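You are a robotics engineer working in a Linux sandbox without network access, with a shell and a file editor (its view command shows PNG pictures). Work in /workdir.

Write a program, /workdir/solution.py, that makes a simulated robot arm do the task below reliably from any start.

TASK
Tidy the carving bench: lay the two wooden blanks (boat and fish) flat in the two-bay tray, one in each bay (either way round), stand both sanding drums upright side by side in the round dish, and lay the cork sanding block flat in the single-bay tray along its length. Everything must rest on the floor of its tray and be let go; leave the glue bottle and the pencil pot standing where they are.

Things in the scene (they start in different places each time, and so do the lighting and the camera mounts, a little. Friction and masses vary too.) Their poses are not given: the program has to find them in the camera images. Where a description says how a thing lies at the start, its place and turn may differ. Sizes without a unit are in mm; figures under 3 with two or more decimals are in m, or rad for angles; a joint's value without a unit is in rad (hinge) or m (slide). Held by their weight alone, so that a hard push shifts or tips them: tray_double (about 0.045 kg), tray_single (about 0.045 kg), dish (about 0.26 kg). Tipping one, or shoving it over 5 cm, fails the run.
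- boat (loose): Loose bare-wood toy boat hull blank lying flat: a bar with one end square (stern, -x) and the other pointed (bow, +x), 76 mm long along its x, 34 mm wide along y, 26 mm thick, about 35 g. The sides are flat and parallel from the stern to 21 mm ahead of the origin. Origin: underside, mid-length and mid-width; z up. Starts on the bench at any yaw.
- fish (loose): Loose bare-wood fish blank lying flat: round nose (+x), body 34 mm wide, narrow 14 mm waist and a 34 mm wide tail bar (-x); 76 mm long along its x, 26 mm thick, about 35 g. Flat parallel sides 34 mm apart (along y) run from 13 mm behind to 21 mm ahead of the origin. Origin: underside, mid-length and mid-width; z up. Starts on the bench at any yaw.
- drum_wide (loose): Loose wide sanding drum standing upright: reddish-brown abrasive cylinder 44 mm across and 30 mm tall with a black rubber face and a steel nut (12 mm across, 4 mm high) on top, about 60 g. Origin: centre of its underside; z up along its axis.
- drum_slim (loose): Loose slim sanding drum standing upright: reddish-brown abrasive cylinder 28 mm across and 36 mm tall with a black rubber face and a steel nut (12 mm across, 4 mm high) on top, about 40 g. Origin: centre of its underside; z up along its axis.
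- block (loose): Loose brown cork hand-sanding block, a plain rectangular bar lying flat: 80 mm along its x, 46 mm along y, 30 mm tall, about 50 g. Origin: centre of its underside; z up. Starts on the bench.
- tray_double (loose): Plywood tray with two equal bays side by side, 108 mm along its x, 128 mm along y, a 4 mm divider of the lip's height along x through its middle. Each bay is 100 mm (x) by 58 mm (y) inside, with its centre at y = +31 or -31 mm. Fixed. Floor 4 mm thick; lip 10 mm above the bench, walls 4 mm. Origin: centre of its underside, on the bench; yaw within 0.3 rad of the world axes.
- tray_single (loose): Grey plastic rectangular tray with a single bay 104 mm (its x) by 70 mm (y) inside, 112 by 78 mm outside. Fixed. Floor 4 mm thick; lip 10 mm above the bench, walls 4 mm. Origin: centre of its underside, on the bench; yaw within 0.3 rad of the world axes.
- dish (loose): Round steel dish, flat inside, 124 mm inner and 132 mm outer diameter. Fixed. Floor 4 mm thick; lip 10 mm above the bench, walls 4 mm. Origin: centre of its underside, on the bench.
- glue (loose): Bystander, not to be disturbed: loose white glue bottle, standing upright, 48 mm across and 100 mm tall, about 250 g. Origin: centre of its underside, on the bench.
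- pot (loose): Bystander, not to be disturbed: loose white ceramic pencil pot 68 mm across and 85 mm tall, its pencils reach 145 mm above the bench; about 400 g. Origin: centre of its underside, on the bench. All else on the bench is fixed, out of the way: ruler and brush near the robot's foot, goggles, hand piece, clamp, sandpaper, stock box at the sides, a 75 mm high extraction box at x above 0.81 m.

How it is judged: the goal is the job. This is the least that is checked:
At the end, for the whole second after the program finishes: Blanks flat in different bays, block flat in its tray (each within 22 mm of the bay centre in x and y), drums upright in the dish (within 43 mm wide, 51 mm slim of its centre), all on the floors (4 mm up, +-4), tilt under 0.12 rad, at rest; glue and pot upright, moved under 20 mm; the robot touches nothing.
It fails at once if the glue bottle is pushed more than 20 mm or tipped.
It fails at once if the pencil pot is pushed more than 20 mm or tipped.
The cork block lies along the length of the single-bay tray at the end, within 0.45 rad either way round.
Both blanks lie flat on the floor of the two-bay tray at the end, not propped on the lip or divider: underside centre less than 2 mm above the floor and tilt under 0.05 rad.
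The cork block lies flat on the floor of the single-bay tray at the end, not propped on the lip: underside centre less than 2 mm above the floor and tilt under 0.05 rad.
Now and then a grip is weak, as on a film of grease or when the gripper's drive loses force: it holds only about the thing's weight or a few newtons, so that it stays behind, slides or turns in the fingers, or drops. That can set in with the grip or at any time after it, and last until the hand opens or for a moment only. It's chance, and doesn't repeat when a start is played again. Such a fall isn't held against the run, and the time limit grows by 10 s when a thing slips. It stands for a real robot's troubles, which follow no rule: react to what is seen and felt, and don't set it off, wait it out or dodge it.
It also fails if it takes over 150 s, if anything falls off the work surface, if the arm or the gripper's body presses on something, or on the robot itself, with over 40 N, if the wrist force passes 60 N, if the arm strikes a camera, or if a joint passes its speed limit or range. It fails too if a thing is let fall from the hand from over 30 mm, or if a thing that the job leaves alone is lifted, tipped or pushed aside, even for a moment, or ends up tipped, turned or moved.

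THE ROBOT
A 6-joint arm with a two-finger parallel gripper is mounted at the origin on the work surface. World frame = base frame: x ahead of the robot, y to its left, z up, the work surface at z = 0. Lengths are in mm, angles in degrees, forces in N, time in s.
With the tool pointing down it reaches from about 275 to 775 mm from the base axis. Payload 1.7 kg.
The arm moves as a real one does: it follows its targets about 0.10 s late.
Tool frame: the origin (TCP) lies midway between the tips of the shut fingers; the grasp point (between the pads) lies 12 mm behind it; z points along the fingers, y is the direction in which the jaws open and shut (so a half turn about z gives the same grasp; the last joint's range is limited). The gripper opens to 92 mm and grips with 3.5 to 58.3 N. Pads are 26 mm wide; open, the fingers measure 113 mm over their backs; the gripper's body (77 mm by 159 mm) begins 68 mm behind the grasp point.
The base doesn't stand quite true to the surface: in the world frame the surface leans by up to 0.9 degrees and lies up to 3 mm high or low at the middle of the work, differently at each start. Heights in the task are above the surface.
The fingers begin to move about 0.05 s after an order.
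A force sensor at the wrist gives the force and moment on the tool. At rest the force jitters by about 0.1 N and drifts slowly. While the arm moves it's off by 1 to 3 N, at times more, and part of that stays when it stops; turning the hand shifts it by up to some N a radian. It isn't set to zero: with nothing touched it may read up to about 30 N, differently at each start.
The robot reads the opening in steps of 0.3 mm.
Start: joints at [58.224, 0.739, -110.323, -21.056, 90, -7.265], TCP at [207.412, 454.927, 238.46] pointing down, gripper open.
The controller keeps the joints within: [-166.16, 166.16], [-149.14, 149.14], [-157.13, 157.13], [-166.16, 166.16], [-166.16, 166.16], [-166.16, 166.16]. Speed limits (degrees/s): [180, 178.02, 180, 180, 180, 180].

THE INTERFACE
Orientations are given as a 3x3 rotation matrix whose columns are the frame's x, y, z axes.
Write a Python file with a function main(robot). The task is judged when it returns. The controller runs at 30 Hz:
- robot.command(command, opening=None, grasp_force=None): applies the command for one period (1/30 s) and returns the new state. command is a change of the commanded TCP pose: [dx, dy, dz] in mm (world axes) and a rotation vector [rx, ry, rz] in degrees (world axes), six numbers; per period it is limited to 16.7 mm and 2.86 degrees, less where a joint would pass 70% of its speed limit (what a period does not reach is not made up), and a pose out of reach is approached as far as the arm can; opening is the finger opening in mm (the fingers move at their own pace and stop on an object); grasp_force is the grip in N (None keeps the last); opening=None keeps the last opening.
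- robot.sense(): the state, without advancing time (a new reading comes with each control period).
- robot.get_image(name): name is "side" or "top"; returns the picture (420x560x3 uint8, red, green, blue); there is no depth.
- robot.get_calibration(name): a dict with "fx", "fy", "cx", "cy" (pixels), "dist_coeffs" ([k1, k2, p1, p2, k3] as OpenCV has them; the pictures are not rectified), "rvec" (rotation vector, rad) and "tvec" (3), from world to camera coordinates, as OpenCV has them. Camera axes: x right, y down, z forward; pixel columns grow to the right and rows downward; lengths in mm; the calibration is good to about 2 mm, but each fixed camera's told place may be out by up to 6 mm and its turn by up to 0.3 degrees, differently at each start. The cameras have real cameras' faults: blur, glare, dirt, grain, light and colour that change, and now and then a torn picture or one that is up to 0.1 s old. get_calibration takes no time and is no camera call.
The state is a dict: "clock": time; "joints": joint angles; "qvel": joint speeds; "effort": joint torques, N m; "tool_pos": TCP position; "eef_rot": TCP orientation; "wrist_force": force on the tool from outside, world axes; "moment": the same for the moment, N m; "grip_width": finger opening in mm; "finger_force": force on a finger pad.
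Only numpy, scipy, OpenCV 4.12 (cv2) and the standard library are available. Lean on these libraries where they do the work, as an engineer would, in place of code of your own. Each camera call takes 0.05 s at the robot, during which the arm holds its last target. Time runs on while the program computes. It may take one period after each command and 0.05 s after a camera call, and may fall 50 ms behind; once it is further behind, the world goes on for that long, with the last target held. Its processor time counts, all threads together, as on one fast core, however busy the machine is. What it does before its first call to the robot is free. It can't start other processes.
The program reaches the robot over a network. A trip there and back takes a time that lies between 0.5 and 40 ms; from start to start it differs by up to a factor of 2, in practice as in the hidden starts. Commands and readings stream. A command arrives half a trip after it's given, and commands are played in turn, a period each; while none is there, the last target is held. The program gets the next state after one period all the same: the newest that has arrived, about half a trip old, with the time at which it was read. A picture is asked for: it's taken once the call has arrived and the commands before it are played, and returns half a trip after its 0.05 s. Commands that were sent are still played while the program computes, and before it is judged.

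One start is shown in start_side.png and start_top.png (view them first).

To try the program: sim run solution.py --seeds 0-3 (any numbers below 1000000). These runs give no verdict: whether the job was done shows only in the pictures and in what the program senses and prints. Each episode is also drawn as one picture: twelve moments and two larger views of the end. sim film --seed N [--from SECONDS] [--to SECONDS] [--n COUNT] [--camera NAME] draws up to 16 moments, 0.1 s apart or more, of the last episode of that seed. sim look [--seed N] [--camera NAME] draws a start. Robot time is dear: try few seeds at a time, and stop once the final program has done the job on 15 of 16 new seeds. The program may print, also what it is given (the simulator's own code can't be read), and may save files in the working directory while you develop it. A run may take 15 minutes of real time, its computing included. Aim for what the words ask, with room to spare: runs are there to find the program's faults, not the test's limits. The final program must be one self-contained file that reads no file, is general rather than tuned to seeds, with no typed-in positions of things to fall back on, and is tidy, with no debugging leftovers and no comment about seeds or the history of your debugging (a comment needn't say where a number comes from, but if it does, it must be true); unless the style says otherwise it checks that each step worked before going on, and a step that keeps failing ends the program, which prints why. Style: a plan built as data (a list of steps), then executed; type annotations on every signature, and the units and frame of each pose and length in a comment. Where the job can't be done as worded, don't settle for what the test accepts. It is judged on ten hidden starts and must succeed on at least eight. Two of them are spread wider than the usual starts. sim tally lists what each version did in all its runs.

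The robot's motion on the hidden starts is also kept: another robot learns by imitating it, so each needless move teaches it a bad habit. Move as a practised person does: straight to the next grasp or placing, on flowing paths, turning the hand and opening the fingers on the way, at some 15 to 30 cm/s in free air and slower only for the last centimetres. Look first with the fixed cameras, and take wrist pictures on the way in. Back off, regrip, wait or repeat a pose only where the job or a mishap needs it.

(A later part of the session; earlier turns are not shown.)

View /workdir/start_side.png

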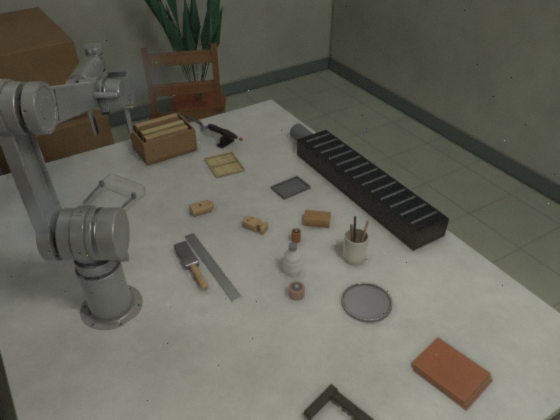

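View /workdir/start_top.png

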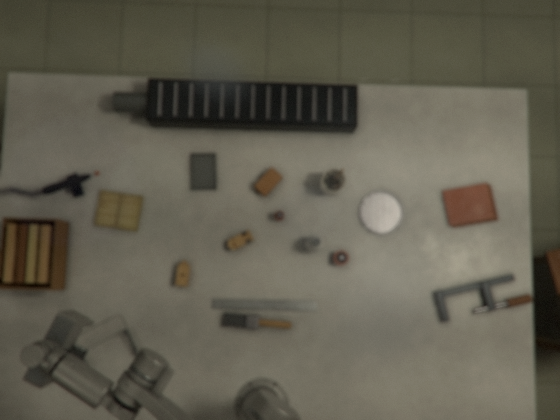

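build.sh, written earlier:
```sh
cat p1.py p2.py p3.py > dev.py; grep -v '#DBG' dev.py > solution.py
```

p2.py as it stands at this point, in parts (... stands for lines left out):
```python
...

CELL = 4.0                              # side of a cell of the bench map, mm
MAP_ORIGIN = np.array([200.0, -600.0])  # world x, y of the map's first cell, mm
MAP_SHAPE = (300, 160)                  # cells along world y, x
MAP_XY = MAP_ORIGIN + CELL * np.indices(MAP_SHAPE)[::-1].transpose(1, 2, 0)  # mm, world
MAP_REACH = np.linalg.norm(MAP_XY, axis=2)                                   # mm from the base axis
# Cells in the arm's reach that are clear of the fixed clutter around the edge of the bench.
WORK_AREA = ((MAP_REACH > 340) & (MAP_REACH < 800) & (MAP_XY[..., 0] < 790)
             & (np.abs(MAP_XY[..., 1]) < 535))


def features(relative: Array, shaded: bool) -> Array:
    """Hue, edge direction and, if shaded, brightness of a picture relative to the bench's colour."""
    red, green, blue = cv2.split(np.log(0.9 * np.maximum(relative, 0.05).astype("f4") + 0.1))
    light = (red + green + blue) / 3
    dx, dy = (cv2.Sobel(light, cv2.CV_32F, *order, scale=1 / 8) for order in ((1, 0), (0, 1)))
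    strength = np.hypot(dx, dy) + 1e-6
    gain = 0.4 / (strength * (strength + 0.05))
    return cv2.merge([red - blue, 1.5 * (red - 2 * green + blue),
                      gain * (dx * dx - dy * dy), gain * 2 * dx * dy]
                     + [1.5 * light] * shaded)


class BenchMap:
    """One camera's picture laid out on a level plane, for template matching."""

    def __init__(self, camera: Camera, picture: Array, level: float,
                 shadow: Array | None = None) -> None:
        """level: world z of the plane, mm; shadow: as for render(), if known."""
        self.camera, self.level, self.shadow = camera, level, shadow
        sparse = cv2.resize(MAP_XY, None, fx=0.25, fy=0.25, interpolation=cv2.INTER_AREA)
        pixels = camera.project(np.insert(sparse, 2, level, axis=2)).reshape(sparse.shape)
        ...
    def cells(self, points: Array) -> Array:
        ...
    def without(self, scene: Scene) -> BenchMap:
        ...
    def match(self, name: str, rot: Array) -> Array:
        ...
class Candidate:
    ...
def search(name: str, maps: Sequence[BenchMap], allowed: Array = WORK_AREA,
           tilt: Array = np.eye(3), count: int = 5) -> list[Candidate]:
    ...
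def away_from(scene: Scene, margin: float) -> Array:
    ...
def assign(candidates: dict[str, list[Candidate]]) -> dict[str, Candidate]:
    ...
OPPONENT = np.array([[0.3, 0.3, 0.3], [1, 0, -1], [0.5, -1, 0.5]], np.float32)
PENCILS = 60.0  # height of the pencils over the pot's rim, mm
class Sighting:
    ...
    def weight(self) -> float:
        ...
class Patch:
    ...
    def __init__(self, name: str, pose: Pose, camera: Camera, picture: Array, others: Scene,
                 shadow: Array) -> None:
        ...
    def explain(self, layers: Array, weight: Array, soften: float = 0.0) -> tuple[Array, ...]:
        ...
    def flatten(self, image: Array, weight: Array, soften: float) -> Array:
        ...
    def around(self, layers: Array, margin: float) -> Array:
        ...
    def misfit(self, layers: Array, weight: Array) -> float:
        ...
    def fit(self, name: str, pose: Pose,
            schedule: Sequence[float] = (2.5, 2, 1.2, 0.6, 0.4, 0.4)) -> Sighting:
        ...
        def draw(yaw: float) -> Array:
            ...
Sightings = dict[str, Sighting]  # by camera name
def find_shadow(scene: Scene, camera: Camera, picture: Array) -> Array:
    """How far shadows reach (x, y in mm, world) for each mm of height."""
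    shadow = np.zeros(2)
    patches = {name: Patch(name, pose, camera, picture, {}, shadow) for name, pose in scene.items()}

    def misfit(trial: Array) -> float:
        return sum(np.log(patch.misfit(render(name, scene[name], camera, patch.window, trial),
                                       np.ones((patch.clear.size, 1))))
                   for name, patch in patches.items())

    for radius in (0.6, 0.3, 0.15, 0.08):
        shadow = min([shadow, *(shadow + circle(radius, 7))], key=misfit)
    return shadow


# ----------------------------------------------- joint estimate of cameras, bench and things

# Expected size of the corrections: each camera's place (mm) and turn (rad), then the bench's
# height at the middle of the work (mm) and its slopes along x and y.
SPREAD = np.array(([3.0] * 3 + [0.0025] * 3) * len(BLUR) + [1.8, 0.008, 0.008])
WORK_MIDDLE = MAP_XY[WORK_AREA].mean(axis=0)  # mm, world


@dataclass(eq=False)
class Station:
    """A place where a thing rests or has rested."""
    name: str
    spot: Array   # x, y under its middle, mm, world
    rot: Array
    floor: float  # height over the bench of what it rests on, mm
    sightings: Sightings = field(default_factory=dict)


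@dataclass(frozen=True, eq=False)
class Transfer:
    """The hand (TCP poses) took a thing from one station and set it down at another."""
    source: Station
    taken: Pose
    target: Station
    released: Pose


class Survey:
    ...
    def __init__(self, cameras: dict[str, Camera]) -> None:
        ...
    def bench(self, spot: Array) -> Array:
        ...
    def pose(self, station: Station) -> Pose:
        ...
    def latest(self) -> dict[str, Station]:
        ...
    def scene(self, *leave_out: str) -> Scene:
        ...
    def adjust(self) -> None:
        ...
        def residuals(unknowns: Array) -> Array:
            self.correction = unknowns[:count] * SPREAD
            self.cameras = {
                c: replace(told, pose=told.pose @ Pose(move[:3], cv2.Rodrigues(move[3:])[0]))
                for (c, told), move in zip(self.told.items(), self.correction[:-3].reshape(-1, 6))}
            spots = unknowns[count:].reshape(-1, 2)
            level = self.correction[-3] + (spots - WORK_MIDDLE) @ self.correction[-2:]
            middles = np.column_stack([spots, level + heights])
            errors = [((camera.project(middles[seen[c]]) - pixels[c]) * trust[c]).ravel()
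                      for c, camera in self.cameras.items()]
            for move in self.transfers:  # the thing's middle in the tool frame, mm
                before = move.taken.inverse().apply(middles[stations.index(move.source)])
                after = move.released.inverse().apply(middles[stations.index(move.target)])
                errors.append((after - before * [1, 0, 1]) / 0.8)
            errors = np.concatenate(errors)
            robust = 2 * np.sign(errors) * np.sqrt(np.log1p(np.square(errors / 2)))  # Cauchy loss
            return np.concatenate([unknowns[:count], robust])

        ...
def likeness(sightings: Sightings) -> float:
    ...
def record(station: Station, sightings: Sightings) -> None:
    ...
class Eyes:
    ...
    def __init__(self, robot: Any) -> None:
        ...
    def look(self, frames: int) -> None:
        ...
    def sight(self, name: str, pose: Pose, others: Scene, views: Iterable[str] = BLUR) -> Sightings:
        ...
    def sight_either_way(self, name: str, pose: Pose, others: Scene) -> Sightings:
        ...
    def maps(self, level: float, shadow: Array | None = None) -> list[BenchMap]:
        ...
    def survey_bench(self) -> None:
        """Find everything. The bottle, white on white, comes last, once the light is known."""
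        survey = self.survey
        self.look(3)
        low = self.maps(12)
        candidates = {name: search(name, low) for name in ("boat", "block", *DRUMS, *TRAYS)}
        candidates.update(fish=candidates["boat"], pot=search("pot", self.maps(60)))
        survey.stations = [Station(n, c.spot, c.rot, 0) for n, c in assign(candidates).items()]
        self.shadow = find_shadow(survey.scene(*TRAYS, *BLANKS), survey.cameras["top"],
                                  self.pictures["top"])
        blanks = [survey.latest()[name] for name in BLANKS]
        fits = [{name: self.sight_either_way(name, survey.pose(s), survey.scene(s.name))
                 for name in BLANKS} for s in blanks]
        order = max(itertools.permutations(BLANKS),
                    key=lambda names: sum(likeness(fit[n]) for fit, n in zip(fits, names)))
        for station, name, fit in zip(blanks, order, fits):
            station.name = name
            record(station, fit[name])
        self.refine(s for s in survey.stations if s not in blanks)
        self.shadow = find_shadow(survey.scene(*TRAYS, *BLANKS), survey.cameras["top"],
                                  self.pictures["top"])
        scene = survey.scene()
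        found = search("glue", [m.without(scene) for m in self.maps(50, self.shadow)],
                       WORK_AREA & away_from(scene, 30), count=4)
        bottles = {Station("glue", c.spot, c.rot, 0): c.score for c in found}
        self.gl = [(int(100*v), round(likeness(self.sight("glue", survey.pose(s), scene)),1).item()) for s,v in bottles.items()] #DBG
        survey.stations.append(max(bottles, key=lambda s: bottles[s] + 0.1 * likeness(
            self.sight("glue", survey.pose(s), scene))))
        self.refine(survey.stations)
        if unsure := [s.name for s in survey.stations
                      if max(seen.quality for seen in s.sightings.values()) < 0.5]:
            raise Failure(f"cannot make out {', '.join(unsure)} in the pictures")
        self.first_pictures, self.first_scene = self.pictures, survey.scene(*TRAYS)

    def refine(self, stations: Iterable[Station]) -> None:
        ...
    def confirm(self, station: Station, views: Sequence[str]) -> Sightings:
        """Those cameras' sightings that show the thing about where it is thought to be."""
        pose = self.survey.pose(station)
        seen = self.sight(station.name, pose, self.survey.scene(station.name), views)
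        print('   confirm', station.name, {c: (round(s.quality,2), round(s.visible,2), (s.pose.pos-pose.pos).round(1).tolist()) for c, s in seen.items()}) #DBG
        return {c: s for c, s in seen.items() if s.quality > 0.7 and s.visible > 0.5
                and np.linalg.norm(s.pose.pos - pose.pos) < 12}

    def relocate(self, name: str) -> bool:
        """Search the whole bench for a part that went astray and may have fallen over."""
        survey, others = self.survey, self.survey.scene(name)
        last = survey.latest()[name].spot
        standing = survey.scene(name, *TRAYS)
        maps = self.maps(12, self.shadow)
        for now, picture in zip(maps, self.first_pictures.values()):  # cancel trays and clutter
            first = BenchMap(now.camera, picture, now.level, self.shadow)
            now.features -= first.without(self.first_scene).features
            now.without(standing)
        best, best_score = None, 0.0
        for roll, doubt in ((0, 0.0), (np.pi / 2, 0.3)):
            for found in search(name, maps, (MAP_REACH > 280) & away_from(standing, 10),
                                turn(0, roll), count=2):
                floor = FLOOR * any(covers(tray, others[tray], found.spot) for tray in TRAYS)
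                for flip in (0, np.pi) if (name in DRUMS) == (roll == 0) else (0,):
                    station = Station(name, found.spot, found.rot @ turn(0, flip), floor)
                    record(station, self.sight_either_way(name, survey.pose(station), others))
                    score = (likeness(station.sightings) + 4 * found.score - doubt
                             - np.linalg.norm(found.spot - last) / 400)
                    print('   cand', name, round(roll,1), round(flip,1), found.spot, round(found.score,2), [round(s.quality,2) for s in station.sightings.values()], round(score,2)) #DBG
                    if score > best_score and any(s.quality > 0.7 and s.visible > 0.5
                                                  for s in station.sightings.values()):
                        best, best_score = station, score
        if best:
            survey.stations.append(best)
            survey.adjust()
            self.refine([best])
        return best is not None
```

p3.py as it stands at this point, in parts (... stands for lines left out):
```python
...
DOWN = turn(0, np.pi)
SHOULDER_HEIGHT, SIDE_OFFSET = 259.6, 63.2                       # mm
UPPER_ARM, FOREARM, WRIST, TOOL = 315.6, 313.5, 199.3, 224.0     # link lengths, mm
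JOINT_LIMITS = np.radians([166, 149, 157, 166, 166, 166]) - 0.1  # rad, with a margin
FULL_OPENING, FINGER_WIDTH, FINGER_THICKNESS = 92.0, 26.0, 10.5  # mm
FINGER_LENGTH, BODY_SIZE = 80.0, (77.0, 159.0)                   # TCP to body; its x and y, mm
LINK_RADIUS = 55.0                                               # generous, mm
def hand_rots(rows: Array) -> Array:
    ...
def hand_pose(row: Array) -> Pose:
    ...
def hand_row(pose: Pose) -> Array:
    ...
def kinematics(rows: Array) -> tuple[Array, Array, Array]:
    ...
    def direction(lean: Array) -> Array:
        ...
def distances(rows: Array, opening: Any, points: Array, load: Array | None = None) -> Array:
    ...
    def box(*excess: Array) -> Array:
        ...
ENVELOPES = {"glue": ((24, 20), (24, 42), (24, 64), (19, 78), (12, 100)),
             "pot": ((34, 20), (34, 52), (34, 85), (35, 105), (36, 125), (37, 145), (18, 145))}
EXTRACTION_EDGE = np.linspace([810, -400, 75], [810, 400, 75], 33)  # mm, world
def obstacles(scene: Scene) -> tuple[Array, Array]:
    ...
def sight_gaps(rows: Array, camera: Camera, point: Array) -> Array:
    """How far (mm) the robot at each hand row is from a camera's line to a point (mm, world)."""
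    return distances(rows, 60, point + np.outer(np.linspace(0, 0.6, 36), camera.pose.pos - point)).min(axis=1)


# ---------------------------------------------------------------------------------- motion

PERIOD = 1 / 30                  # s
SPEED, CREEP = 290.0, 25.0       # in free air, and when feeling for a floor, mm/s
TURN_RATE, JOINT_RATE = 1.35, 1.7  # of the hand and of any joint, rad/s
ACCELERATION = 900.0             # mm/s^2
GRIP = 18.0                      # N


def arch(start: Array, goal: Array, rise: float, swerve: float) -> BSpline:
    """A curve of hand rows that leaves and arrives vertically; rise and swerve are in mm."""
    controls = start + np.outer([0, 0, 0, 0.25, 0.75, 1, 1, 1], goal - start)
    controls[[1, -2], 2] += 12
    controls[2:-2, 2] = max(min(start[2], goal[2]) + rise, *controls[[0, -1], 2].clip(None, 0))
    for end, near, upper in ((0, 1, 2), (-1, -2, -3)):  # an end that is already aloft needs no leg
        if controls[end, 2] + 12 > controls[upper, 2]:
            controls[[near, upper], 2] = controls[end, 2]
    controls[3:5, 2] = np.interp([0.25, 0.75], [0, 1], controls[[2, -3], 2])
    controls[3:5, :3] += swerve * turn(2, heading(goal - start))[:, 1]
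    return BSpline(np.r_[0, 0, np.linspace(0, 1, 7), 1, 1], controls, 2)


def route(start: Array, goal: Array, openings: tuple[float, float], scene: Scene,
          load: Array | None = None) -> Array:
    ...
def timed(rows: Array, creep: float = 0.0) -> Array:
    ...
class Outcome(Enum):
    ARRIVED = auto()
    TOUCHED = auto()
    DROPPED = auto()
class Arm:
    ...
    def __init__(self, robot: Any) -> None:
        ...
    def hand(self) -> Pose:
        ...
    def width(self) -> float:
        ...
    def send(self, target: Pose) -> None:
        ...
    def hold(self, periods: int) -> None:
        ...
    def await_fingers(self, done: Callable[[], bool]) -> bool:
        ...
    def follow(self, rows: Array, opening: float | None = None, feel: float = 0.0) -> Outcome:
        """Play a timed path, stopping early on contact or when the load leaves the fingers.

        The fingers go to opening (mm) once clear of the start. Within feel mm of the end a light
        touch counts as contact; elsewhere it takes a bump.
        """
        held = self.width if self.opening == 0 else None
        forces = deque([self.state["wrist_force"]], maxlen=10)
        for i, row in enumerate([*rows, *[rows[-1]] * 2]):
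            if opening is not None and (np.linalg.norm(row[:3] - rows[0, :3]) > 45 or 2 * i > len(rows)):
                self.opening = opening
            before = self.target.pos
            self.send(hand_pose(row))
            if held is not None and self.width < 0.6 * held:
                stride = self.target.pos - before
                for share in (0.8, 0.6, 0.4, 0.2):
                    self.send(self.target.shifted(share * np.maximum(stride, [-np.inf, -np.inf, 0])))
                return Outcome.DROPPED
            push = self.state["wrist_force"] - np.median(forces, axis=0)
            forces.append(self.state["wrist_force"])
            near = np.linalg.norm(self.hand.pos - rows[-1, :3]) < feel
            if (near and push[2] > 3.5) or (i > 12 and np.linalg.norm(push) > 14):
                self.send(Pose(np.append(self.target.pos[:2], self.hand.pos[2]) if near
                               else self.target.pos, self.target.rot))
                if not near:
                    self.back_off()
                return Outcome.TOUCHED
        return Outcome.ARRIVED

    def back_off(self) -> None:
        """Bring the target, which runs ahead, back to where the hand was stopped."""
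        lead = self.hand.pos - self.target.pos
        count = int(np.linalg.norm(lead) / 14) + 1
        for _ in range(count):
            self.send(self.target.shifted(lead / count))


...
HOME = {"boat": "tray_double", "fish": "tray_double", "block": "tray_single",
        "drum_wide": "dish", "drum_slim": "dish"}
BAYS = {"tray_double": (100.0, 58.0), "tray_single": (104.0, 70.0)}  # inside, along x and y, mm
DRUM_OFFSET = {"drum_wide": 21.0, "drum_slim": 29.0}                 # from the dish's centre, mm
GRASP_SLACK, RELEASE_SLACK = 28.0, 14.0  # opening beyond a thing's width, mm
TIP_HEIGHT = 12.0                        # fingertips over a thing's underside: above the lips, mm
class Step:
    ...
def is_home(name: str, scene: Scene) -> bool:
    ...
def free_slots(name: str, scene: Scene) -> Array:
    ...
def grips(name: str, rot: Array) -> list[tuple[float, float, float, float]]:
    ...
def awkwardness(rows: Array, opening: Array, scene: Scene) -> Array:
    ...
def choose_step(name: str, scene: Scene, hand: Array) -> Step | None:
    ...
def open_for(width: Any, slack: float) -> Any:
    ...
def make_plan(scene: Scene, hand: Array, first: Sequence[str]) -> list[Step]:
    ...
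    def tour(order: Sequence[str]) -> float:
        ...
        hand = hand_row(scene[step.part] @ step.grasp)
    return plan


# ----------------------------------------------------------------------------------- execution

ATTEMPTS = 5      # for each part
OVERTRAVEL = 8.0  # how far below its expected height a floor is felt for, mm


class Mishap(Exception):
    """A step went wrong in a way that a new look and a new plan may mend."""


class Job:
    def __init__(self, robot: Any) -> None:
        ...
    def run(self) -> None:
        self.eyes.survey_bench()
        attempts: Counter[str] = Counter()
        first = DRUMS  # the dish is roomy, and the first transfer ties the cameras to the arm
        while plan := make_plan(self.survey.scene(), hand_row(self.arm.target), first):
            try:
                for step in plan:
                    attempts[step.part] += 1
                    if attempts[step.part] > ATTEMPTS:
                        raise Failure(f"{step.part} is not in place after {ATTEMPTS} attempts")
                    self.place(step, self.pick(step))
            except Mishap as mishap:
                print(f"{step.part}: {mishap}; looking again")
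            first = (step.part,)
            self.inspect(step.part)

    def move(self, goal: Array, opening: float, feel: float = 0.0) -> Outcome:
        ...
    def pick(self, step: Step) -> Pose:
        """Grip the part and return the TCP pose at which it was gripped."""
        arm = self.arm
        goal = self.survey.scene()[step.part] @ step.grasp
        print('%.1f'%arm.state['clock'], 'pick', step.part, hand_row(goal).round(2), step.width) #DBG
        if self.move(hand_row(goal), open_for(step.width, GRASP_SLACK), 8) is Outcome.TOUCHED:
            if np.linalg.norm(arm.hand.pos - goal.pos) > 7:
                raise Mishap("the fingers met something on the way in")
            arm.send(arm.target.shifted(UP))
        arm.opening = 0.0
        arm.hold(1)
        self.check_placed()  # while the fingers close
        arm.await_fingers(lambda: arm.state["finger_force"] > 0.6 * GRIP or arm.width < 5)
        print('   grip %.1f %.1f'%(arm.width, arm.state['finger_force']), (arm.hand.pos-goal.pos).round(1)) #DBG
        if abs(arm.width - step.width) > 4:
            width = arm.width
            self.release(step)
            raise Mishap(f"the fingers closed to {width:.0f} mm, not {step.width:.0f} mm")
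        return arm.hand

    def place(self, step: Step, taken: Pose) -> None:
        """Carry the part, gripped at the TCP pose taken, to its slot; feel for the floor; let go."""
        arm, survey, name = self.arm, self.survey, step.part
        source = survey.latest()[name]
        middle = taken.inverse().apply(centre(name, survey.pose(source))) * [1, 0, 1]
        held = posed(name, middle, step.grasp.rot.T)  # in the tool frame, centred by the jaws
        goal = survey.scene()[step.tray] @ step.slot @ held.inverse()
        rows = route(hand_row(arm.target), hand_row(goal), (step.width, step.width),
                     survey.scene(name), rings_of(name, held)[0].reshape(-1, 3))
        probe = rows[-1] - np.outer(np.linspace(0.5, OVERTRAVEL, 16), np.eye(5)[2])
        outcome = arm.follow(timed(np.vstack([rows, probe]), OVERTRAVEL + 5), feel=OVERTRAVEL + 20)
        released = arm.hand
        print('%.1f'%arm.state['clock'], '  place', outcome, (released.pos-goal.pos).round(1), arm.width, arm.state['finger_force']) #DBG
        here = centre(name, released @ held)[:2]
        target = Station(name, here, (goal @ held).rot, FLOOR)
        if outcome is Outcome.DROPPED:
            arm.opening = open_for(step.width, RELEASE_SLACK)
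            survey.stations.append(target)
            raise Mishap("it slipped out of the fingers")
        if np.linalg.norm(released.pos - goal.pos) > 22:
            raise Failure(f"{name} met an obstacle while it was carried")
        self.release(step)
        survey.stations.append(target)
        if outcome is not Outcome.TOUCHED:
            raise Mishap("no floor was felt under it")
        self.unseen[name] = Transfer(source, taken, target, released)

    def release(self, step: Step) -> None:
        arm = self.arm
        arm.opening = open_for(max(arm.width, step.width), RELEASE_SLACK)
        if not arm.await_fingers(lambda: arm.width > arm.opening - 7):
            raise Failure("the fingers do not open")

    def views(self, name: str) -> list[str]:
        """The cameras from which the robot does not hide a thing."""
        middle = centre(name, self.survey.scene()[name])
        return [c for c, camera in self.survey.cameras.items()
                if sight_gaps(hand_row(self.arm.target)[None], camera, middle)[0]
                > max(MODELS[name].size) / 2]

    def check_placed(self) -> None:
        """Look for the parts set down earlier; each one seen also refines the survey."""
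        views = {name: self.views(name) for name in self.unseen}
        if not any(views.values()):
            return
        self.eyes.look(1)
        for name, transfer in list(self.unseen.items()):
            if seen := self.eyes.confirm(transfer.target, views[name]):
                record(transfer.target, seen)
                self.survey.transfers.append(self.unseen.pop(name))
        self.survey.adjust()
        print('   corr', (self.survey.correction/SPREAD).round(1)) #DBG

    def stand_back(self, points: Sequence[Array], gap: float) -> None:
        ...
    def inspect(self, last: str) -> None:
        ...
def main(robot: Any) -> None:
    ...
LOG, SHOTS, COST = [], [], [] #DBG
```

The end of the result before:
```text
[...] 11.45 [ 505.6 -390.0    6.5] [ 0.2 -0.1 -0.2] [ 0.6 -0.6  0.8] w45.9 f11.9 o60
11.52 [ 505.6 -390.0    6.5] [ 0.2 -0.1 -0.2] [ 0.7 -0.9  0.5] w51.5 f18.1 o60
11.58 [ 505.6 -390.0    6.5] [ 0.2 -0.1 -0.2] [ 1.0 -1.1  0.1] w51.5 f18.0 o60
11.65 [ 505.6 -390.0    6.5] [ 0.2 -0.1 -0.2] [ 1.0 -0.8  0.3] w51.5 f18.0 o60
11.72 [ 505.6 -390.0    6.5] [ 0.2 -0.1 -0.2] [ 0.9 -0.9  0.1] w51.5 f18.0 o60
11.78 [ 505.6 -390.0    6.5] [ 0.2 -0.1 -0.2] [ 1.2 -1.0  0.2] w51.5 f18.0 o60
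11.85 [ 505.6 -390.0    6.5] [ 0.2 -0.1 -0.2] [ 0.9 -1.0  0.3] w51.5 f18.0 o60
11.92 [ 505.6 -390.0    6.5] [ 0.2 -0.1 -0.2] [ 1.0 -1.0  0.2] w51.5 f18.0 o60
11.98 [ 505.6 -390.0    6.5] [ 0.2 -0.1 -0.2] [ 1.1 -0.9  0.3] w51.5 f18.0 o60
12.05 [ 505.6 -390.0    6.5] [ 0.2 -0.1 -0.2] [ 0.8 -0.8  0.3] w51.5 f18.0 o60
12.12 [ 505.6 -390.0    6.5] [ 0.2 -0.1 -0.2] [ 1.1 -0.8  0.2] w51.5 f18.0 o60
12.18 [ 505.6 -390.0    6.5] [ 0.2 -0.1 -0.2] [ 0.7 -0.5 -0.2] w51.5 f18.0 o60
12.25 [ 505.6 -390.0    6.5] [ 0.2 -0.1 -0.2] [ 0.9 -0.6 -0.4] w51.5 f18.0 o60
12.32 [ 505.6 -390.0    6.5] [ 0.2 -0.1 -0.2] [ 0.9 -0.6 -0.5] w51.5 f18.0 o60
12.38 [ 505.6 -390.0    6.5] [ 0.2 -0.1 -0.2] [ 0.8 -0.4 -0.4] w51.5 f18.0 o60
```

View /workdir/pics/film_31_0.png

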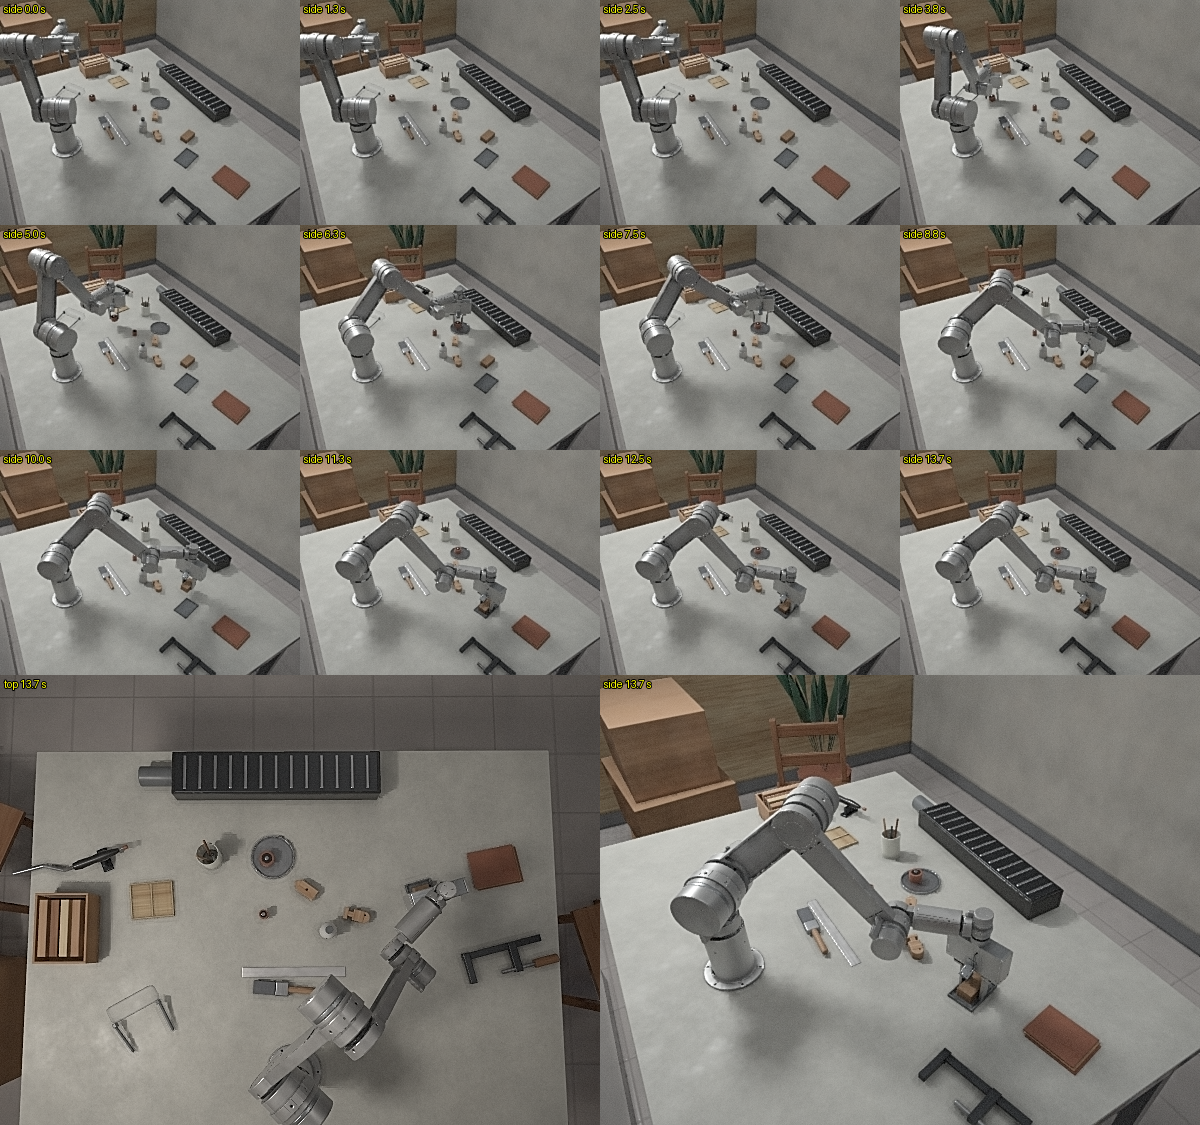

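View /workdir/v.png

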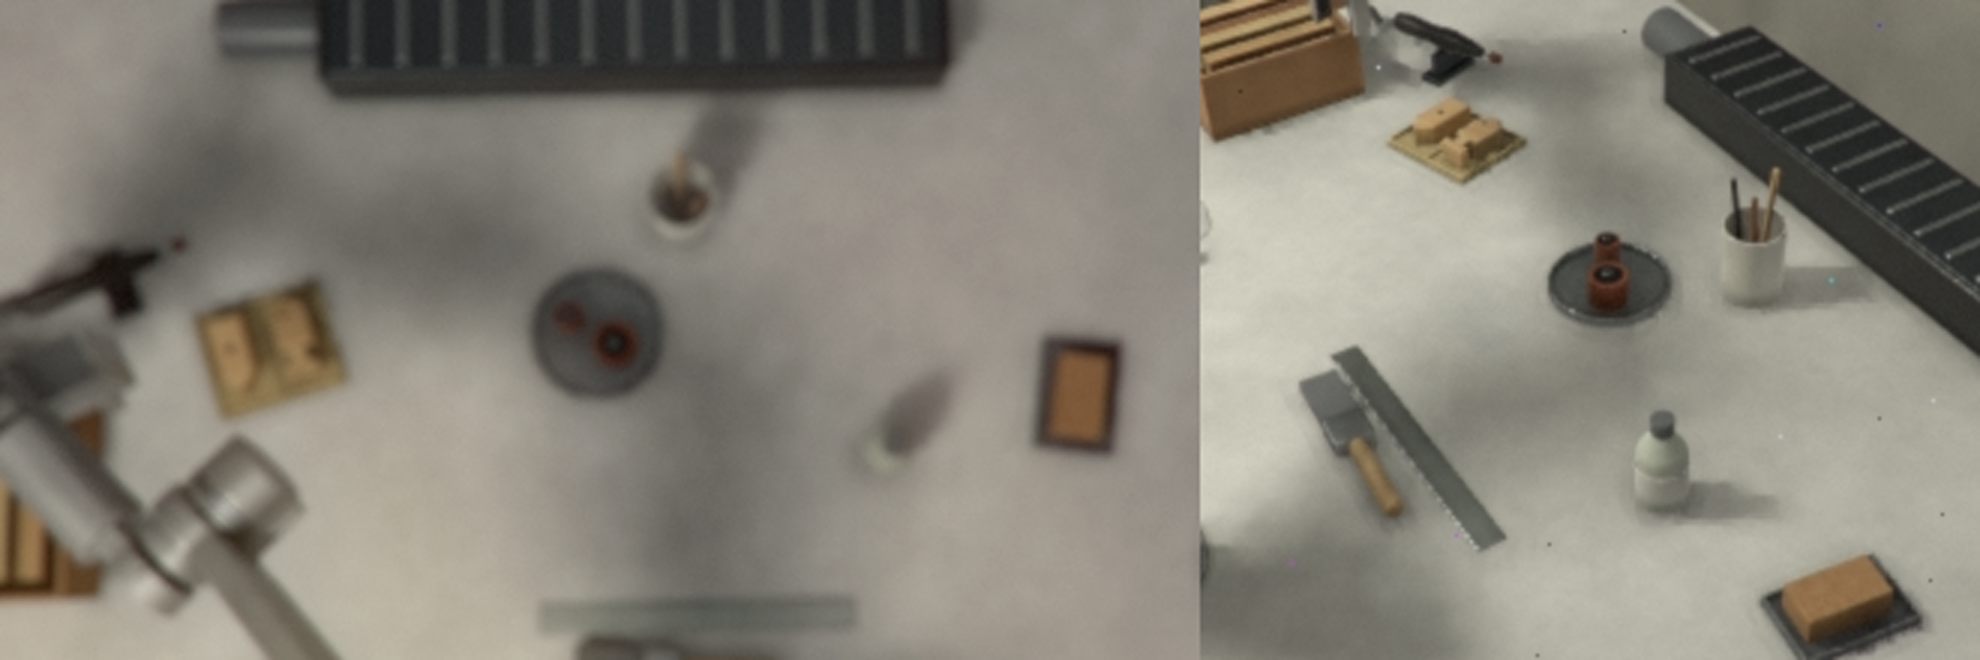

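```bash
cd /workdir; cat > ed.py <<'E'
class F:
    def __init__(s,p): s.p=p; s.s=open(p).read()
    def r(s,a,b):
        assert s.s.count(a)==1,(s.s.count(a),a); s.s=s.s.replace(a,b); open(s.p,'w').write(s.s)
    def span(s,a,z,b):
        i=s.s.index(a); j=s.s.index(z,i); s.s=s.s[:i]+b+s.s[j:]; open(s.p,'w').write(s.s)
E
python3 - <<'E'
from ed import F
f=F('p2.py')
f.span('    return cv2.merge([red - blue','\n\nclass BenchMap','''    channels = [red - blue, 1.5 * (red - 2 * green + blue),
                gain * (dx * dx - dy * dy), gain * 2 * dx * dy]
    if shaded:
        channels.append(1.5 * (light - cv2.GaussianBlur(light, (0, 0), 8)))
    return cv2.merge(channels)
''')
f.span('WORK_AREA = (','\n\n\ndef features','''WORK_AREA = ((MAP_REACH > 340) & (MAP_REACH < 800) & (MAP_XY[..., 0] > 220)
             & (MAP_XY[..., 0] < 790) & (np.abs(MAP_XY[..., 1]) < 525))''')
f.span('        found = search("glue"','        self.refine(survey.stations)\n        if','''        bottles = []
        for found in search("glue", [m.without(scene) for m in self.maps(50, self.shadow)],
                            WORK_AREA & away_from(scene, 30)):
            station = Station("glue", found.spot, found.rot, 0)
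            seen = self.sight("glue", survey.pose(station), scene)
            discord = np.linalg.norm(seen["top"].pose.pos - seen["side"].pose.pos)  # mm
            bottles.append((10 * found.score + likeness(seen) - discord / 12, station))
        self.gl = [round(float(b[0]),1) for b in bottles] #DBG
        survey.stations.append(max(bottles, key=lambda bottle: bottle[0])[1])
''')
f.r("        print('   confirm'","        SHOTS.append((station.name, list(views), {n:(p.pos,p.rot) for n,p in self.survey.scene().items()}, {n:(c.pose.pos,c.pose.rot,c.matrix,c.distortion) for n,c in self.survey.cameras.items()}, self.shadow, {n:p.astype('u1') for n,p in self.pictures.items()}, {n:p.astype('u1') for n,p in self.first_pictures.items()})) #DBG\n        print('   confirm'")
f.r("s.quality > 0.7 and s.visible > 0.5\n                and np","s.quality > 0.5 and s.visible > 0.5\n                and np")
f=F('p3.py')
f.r("max(min(start[2], goal[2]) + rise, *controls[[0, -1], 2].clip(None, 0))","min(start[2], goal[2]) + rise")
f.r("290.0, 25.0 ","290.0, 22.0 ")
f.span('        forces = deque(','    def back_off','''        forces = deque([self.state["wrist_force"]] * 2, maxlen=9)
        for i, row in enumerate([*rows, rows[-1], rows[-1]]):
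            if opening is not None and (np.linalg.norm((row - rows[0])[:3]) > 45 or 2 * i > len(rows)):
                self.opening = opening
            stride, height = row[:3] - self.target.pos, self.hand.pos[2]
            self.send(hand_pose(row))
            if held is not None and self.width < 0.6 * held:
                stride[2] = max(stride[2], 0)
                for share in (0.8, 0.6, 0.4, 0.2):  # brake
                    self.send(self.target.shifted(share * stride))
                return Outcome.DROPPED
            usual = np.median(forces, axis=0)  # the sensor has no zero, and drifts
            push, earlier = self.state["wrist_force"] - usual, forces[-1] - usual
            forces.append(self.state["wrist_force"])
            # A weak grip lets the load slide, and passes on only about its weight.
            slow = abs(height - self.hand.pos[2]) < 2 * CREEP * PERIOD
            touch = push[2] > 3.5 or (held is not None and slow and min(push[2], earlier[2]) > 1.0)
            if touch and np.linalg.norm(self.hand.pos - rows[-1, :3]) < feel:
                self.send(self.target.shifted(UP * min(self.hand.pos[2] - self.target.pos[2], 16)))
                return Outcome.TOUCHED
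            if i > 12 and np.linalg.norm(push) > 14:
                self.back_off()
                return Outcome.TOUCHED
        return Outcome.ARRIVED

''')
f.r("OVERTRAVEL = 8.0  # how far below its expected height a floor is felt for, mm","OVERTRAVEL = 4.0  # a floor is felt for this far down, which keeps the tips above the lip, mm")
f.r("np.linspace(0.5, OVERTRAVEL, 16)","np.linspace(0.25, OVERTRAVEL, 16)")
f.span('        if outcome is not Outcome.TOUCHED:','\n    def release','''        self.unseen[name] = Transfer(source, taken, target, released, outcome is Outcome.TOUCHED)
''')
f.span("        if not arm.await_fingers(lambda: arm.width > arm.opening - 7)","\n    def views",'''        closed = arm.width
        arm.await_fingers(lambda: arm.width > arm.opening - 7)
        if arm.width < min(closed + 2, FULL_OPENING - 7):
            raise Failure("the fingers do not open")
''')
f.span("    def check_placed","def main",'''    def check_placed(self, frames: int) -> None:
        """Look for the parts set down earlier; each one seen also refines the survey."""
        views = {name: self.views(name) for name in self.unseen}
        if not any(views.values()):
            return
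        self.eyes.look(frames)
        for name, transfer in list(self.unseen.items()):
            if seen := self.eyes.confirm(transfer.target, views[name]):
                transfer.target.sightings = seen
                self.survey.transfers.append(self.unseen.pop(name))
        self.survey.adjust()

    def stand_back(self, names: Iterable[str], views: Iterable[str], gap: float) -> None:
        """Lift the hand the shortest way until it is gap mm off the cameras' lines to things."""
        start, scene = hand_row(self.arm.target), self.survey.scene()
        offsets = np.vstack([[0, 0], *(circle(radius, 12) for radius in range(45, 361, 45))])
        rows = np.array([[*(start[:2] + offset), height, start[3], 0]
                         for height in (110, 200) for offset in offsets])
        rows[:, 3] += np.arctan2(rows[:, 1], rows[:, 0]) - heading(start)
        hidden = sum(np.maximum(gap - sight_gaps(rows, self.survey.cameras[c], scene[name].pos), 0)
                     for c in views for name in names)
        stray = (rows[:, 0] < min(300, start[0])) | (np.abs(rows[:, 1]) > max(440, abs(start[1])))
        cost = (np.linalg.norm((rows - start)[:, :3], axis=1) + 10 * hidden + 1e4 * stray
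                + 10 * awkwardness(rows, np.full(len(rows), FULL_OPENING), scene))
        if np.linalg.norm((rows[np.argmin(cost)] - start)[:3]) > 5:
            self.move(rows[np.argmin(cost)], self.arm.opening)

    def recover(self, lost: set[str]) -> None:
        """Find parts that are not where they should be, and whatever they may have knocked."""
        survey, eyes = self.survey, self.eyes
        for name in lost:
            self.unseen.pop(name, None)
        for gap in (70, 140, 210):
            self.stand_back(lost, BLUR, gap)
            eyes.look(3)
            found = {name for name in sorted(lost) if eyes.relocate(name)}
            lost = lost - {name for name in found if len(self.views(name)) == len(BLUR) or gap > 200}
            for name, station in survey.latest().items():
                if name in found or name in BYSTANDERS or all(
                        np.linalg.norm(station.spot - survey.latest()[n].spot) > 110 for n in found):
                    continue
                seen = eyes.confirm(station, self.views(name))
                shifts = [np.linalg.norm(s.pose.pos - survey.pose(station).pos) for s in seen.values()]
                if len(seen) == len(BLUR) and min(shifts) > 4:
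                    survey.stations.append(replace(station))
                    eyes.refine(survey.stations[-1:])
                elif not seen and name in PARTS and len(self.views(name)) == len(BLUR):
                    self.unseen.pop(name, None)
                    if not eyes.relocate(name):
                        lost.add(name)
            if not lost:
                return
        raise Failure(f"cannot find {', '.join(sorted(lost))} any more")


''')
f.r("self.check_placed()  #","self.check_placed(1)  #")
f.span("            except Mishap as mishap:","    def move(",'''                self.stand_back(self.unseen, ["side"], 45)
                self.check_placed(3)
                if self.unseen:
                    self.stand_back(self.unseen, BLUR, 70)
                    self.check_placed(3)
                lost = set(self.unseen)
            except Mishap as mishap:
                print(f"{step.part}: {mishap}; looking again")
                lost = {step.part}
            if lost:
                self.recover(lost)
            first = tuple(lost)
            print('%.1f'%self.arm.state['clock'], 'seen', {n: ((l:=self.survey.scene()[HOME[n]].inverse() @ self.survey.scene()[n]).pos[:2].round(1).tolist(), round(float(np.hypot(*l.pos[:2]) if n in DRUMS else np.degrees(wrap(heading(l.rot[:,0]),np.pi))),1), round(float(l.rot[2,2]))) for n in PARTS}) #DBG

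''')
f=F('p2.py')
f.r('''    released: Pose
''','''    released: Pose
    touched: bool  # whether the floor was felt
''')
f.r("errors.append((after - before * [1, 0, 1]) / 0.8)","errors.append((after - before * [1, 0, 1]) * [1, 1, move.touched] / 0.8)")
E
sh build.sh; export OPENBLAS_NUM_THREADS=1; python3 t2.py | sed 's/boat.*|glue/glue/'; sim run dev.py --seeds 0,4,7,11
```

```text
0 2.4s glue 90 88 0.2|pot 95 83 0.5 [10.7, 2.7, 2.9, 3.3, 0.9]
1 2.6s glue 86 85 3.1|pot 94 79 0.1 [9.4, 4.1, 3.1, 2.0, 1.4]
2 2.5s glue 91 93 0.6|pot 95 85 0.4 [11.7, 5.5, 6.0, 2.2, 1.9]
3 2.7s glue 92 87 0.8|pot 95 86 0.4 [10.5, 4.6, 5.0, 4.0, 2.8]
4 2.6s glue 89 82 0.5|pot 90 69 0.7 [9.0, 5.5, 3.0, 3.6, 4.3]
5 2.6s glue 95 92 0.1|pot 91 78 0.5 [12.0, 3.8, 6.7, 3.9, 3.7]
6 2.4s glue 83 83 0.3|pot 89 39 3.5 [8.4, 4.2, 1.0, 3.7, 1.0]
7 2.5s glue 93 89 0.4|pot 97 84 0.3 [10.8, 4.3, 3.7, 3.6, 3.0]
8 2.5s glue 97 83 0.4|pot 96 72 0.5 [11.7, 4.8, 2.6, 4.3, 3.0]
9 2.4s glue 94 88 0.1|pot 89 83 0.3 [12.4, 4.1, 5.6, 4.1, 3.4]
10 2.5s glue 95 84 0.7|pot 89 55 0.8 [9.1, 4.1, 2.6, 3.2, 0.8]
11 2.6s glue 87 70 0.6|pot 93 71 0.8 [8.0, 3.3, 3.5, 2.4, 1.8]
12 2.4s glue 97 87 0.7|pot 95 70 0.3 [11.7, 4.4, 2.3, 2.8, 2.1]
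13 2.4s glue 94 94 1.0|pot 94 86 0.4 [12.4, 7.0, 4.6, 3.0, 3.7]
14 2.6s glue 72 80 1.8|pot 91 74 0.2 [5.7, 3.0, 2.5, 3.4, 2.3]
15 2.4s glue 97 89 0.7|pot 96 86 0.2 [12.9, 4.8, 4.1, 1.4, 3.1]
16 2.2s glue 88 80 0.9|pot 91 62 0.6 [9.1, 4.0, 3.6, 5.0, 2.0]
17 2.1s glue 91 94 0.5|pot 94 52 1.4 [12.0, 3.9, 3.6, 0.6, 3.7]
18 2.7s glue 78 82 1.3|pot 91 73 0.5 [7.8, 4.4, 4.0, 0.4, 3.5]
19 2.4s glue 97 79 0.3|pot 91 65 0.8 [9.7, 3.7, 2.7, 1.4, 2.6]
20 2.5s glue 96 75 0.6|pot 94 68 0.8 [9.5, 3.8, 1.9, 2.6, 2.1]
21 2.4s glue 95 91 1.2|pot 96 73 0.3 [12.0, 3.9, 5.3, 5.1, 3.0]
22 2.4s glue 95 89 0.6|pot 94 89 0.4 [12.1, 4.1, 3.9, 5.3, 4.2]
23 2.4s glue 84 83 0.8|pot 95 83 0.1 [9.5, 3.7, 2.8, 1.6, 0.6]
24 2.6s glue 96 93 0.5|pot 94 84 0.1 [12.6, 7.1, 7.3, 3.6, 3.1]
25 2.2s glue 88 77 0.2|pot 93 76 0.2 [9.0, 3.7, 2.3, 2.9, 3.1]
26 2.4s glue 86 80 1.4|pot 90 31 4.8 [8.2, 2.4, 1.5, 4.0, 1.1]
27 2.5s glue 97 89 0.5|pot 94 83 0.2 [12.2, 4.0, 3.8, 4.3, 2.1]
seed 0: ran (29.16 s, 1.48 s of it while the program computed)
  peaks (forces smoothed over 0.04 s; joint_speed as a share of its limit): {'wrist_N': 14.3, 'joint_speed': 0.4}
  printed:
    0.0 pick drum_wide [269.73 326.18  15.18   1.05  -0.  ] 44.0
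       grip 43.7 18.0 [0.2 0.7 1.6]
    6.4   place Outcome.TOUCHED [ 1.4 -0.2  1. ] 43.674 18.03518772125244
    6.5 pick boat [538.19 -35.66  11.29   0.94  -0.  ] 34.0
       confirm drum_wide {'top': (0.81, 1.0, [1.9, -2.5, 0.2])}
       grip 33.9 19.4 [0.5 0.5 2.2]
    11.3   place Outcome.TOUCHED [ 1.3  0.7 -0.3] 33.885 18.013884723186493
    11.5 pick drum_slim [459.83  89.22  12.59  -0.    -0.  ] 28.0
       confirm boat {'top': (0.9, 1.0, [2.4, -0.2, 0.2])}
       grip 27.6 17.6 [0.4 0.8 2.1]
    16.0   place Outcome.TOUCHED [ 1.4  0.  -0.2] 27.609999999999996 17.97743707895279
    16.2 pick block [ 5.9705e+02 -2.7662e+02  9.4400e+00  3.0000e-01 -0.0000e+00] 46.0
       confirm drum_slim {'top': (0.77, 1.0, [4.2, -2.0, 0.4])}
       grip 45.9 19.7 [ 0.6 -0.1  2.3]
    20.3   place Outcome.TOUCHED [-0.2  0.  -0.1] 45.681999999999995 18.00714522600174
    20.5 pick fish [ 454.66 -187.98   10.66    1.35   -0.  ] 34.0
       confirm block {'top': (0.91, 1.0, [0.6, 1.8, 0.1]), 'side': (0.89, 1.0, [-0.4, 0.5, 0.3])}
       grip 33.9 18.0 [ 0.5 -0.3  2.1]
    26.3   place Outcome.TOUCHED [ 0.4  1.3 -0.2] 33.885 18.002399504184723
       confirm fish {'side': (0.82, 0.88, [-1.0, 1.5, 0.9])}
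    27.3 seen {'boat': ([3.0, -30.7], 0.0, 1), 'fish': ([-0.1, 33.0], 0.0, 1), 'drum_wide': ([-7.4, 15.9], 17.6, 1), 'drum_slim': ([17.2, -26.3], 31.4, 1), 'block': ([0.3, 1.1], 0.0, 1)}
    Done: all five parts are seen in their trays.
    log 13662
seed 4: ran (36.43 s, 2.89 s of it while the program computed)
  peaks (forces smoothed over 0.04 s; joint_speed as a share of its limit): {'wrist_N': 12.81, 'joint_speed': 0.4}
  printed:
    0.0 pick drum_wide [376.15 240.88  13.07   1.05  -0.  ] 44.0
       grip 43.7 18.0 [0.1 0.1 1.1]
    6.7   place Outcome.TOUCHED [ 0.9  0.5 -0.1] 43.674 18.031301200389862
    6.8 pick boat [476.96 292.8   12.04   0.99  -0.  ] 34.0
       confirm drum_wide {'side': (0.8, 1.0, [-2.1, 0.5, -0.7])}
       grip 33.9 18.0 [0.7 0.2 2.1]
    11.0   place Outcome.TOUCHED [1.4 0.3 0.4] 33.885 17.98091232776642
    11.1 pick drum_slim [517.92 -98.55  12.13  -0.52  -0.  ] 28.0
       confirm boat {'top': (0.63, 1.0, [-2.7, -3.1, -0.3])}
       grip 27.6 18.0 [ 0.7 -0.5  2.3]
    13.6   place Outcome.DROPPED [-117.9 -379.5   37. ] 1.004 0.0
    drum_slim: it slipped out of the fingers; looking again
       cand drum_slim 0 0 [520. -96.] 0.85 [0.98, 0.98] 10.94
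       cand drum_slim 0 3.1 [520. -96.] 0.85 [0.97, 0.96] 10.21
       cand drum_slim 0 0 [500. 244.] 0.44 [0.63, 0.81] 3.6
       cand drum_slim 0 3.1 [500. 244.] 0.44 [0.31, 0.76] 2.72
       cand drum_slim 1.6 0 [520. -96.] 0.79 [0.96, 0.94] 8.68
       cand drum_slim 1.6 0 [512. 348.] 0.42 [0.26, 0.76] 2.0
    15.1 seen {'boat': ([1.2, 29.5], 0.0, 1), 'fish': ([-181.6, -299.2], -43.3, 1), 'drum_wide': ([-22.4, 1.1], 22.4, 1), 'drum_slim': ([-93.5, -392.5], 403.5, 1), 'block': ([-15.7, 738.0], -80.7, 1)}
    15.1 pick drum_slim [517.48 -98.77  12.    -0.52  -0.  ] 28.0
       grip 27.6 18.0 [0.3 0.4 1. ]
    20.6   place Outcome.TOUCHED [ 0.5  0.2 -0.6] 27.609999999999996 18.00730973482132
    20.7 pick block [422.98 437.15  11.74   0.44  -0.  ] 80.0
       confirm drum_slim {'top': (0.96, 1.0, [0.2, 1.2, 0.0]), 'side': (0.88, 1.0, [-0.2, 0.9, 0.8])}
       grip 79.8 18.0 [-0.1  0.8  2. ]
    27.4   place Outcome.TOUCHED [ 1.  -0.2  0.6] 79.81799999999998 17.988569140434265
    27.5 pick fish [ 367.07 -262.83   14.11   -0.98   -0.  ] 34.0
       confirm block {'top': (0.74, 1.0, [0.9, -2.4, 0.1]), 'side': (0.67, 1.0, [0.3, -1.9, -1.7])}
       grip 33.9 18.0 [ 0.5 -0.2  2.2]
    33.6   place Outcome.TOUCHED [ 1.  -0.2  0. ] 33.885 18.001080751419067
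       confirm fish {'side': (0.62, 0.96, [0.5, -1.1, -0.8])}
    34.6 seen {'boat': ([1.4, 29.7], 0.0, 1), 'fish': ([1.2, -31.3], 0.0, 1), 'drum_wide': ([-21.7, 0.7], 21.7, 1), 'drum_slim': ([29.8, -0.1], 29.8, 1), 'block': ([0.8, -2.6], 0.0, 1)}
    Done: all five parts are seen in their trays.
    log 4431
seed 7: ran (34.08 s, 1.53 s of it while the program computed)
  peaks (forces smoothed over 0.04 s; joint_speed as a share of its limit): {'wrist_N': 16.3, 'joint_speed': 0.44}
  printed:
    0.0 pick drum_slim [489.02  32.02  12.36   1.05  -0.  ] 28.0
       grip 27.6 17.0 [ 0.5 -0.3  1.9]
    6.8   place Outcome.TOUCHED [1.2 0.5 0.4] 27.609999999999996 18.00227254629135
    7.0 pick fish [334.82 419.63  15.38   2.25  -0.  ] 34.0
       confirm drum_slim {'top': (0.96, 1.0, [-1.0, 3.2, -0.0]), 'side': (0.93, 1.0, [-1.4, 1.5, 0.7])}
       grip 33.9 18.0 [-0.2  0.7  2. ]
    12.1   place Outcome.TOUCHED [0.9 0.6 0.9] 33.885 17.971937656402588
    12.3 pick boat [ 375.46 -217.44    9.77   -0.88   -0.  ] 76.0
       confirm fish {'top': (0.88, 1.0, [3.5, 1.6, 0.4]), 'side': (0.7, 0.34, [-1.0, 0.4, -0.2])}
       grip 75.0 18.0 [ 0.5 -0.5  2.3]
    19.8   place Outcome.TOUCHED [1.3 0.2 0.7] 75.04899999999999 17.966205735574476
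    19.9 pick block [ 513.01 -217.5    10.93   -2.21   -0.  ] 46.0
       confirm boat {'top': (0.89, 1.0, [-1.3, -2.0, -0.2])}
       grip 45.7 18.6 [ 0.5 -0.3  2.3]
    25.0   place Outcome.TOUCHED [ 0.7  0.  -0.1] 45.681999999999995 18.034739792346954
    25.1 pick drum_wide [ 329.66 -375.97    7.84   -2.62   -0.  ] 44.0
       confirm block {'top': (0.96, 1.0, [2.9, -1.7, 0.3]), 'side': (0.79, 1.0, [1.9, -1.8, -0.8])}
       grip 43.7 18.0 [ 0.3 -0.6  2.2]
    31.2   place Outcome.TOUCHED [1.4 0.5 0.7] 43.674 18.006034791469574
       confirm drum_wide {'side': (0.87, 0.56, [-1.3, -0.2, -1.0])}
    32.2 seen {'boat': ([0.7, -32.1], -0.0, 1), 'fish': ([3.0, 33.5], 0.0, 1), 'drum_wide': ([11.5, 18.6], 21.9, 1), 'drum_slim': ([-14.4, -21.9], 26.2, 1), 'block': ([2.2, -2.3], 0.0, 1)}
    Done: all five parts are seen in their trays.
    log 9149
seed 11: ran (31.23 s, 1.59 s of it while the program computed)
  peaks (forces smoothed over 0.04 s; joint_speed as a share of its limit): {'wrist_N': 14.46, 'joint_speed': 0.55}
  printed:
    0.0 pick drum_slim [448.43 -91.45  12.1    1.05  -0.  ] 28.0
       grip 27.6 18.0 [0.6 0.2 1.9]
    8.3   place Outcome.TOUCHED [ 0.3  0.3 -2.3] 27.609999999999996 18.004378080368042
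    8.4 pick fish [384.11 206.02  11.58   0.77  -0.  ] 34.0
       confirm drum_slim {'top': (0.94, 1.0, [-3.5, -0.9, -0.4])}
       grip 33.9 18.0 [0.4 0.9 1.8]
    12.4   place Outcome.TOUCHED [ 1.4  0.3 -0.3] 33.885 18.017629086971283
    12.6 pick boat [ 4.8927e+02 -3.2640e+01  1.1950e+01 -4.6000e-01 -0.0000e+00] 34.0
       confirm fish {'top': (0.73, 1.0, [2.8, -5.1, 0.3])}
       grip 33.9 17.9 [0.4 0.3 1.9]
    16.4   place Outcome.TOUCHED [1.5 0.1 0. ] 33.885 17.882997393608093
    16.5 pick block [ 6.3569e+02 -1.0008e+02  1.6290e+01 -3.3000e-01  6.3000e-01] 46.0
       confirm boat {'top': (0.27, 1.0, [-0.7, 1.4, -0.1]), 'side': (0.62, 1.0, [-1.8, 0.9, -0.1])}
       grip 45.7 18.0 [0.1 0.4 1.2]
    22.4   place Outcome.TOUCHED [ 0.9 -0.9  0.1] 45.681999999999995 17.973679304122925
    22.5 pick drum_wide [ 428.74 -227.91   12.14   -0.     -0.  ] 44.0
       confirm block {'top': (0.9, 1.0, [1.5, 2.1, 0.2]), 'side': (0.78, 1.0, [0.6, 1.2, 1.5])}
       grip 43.4 18.0 [ 0.4 -0.6  2.1]
    28.4   place Outcome.TOUCHED [ 0.3  1.3 -0.5] 43.422999999999995 18.025397658348083
       confirm drum_wide {'side': (0.82, 0.97, [-1.3, 2.4, 1.6])}
    29.4 seen {'boat': ([1.5, -29.2], 0.0, 1), 'fish': ([3.7, 27.9], 0.0, 1), 'drum_wide': ([-10.8, 21.8], 24.3, 1), 'drum_slim': ([11.4, -26.0], 28.4, 1), 'block': ([2.3, 0.5], 0.0, 1)}
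    Done: all five parts are seen in their trays.
    log 6681
seed 0 drawn, picture: /workdir/pics/film_35_0.png
seed 4 drawn, picture: /workdir/pics/film_35_4.png
seed 7 drawn, picture: /workdir/pics/film_35_7.png
seed 11 drawn, picture: /workdir/pics/film_35_11.png
4 run
```

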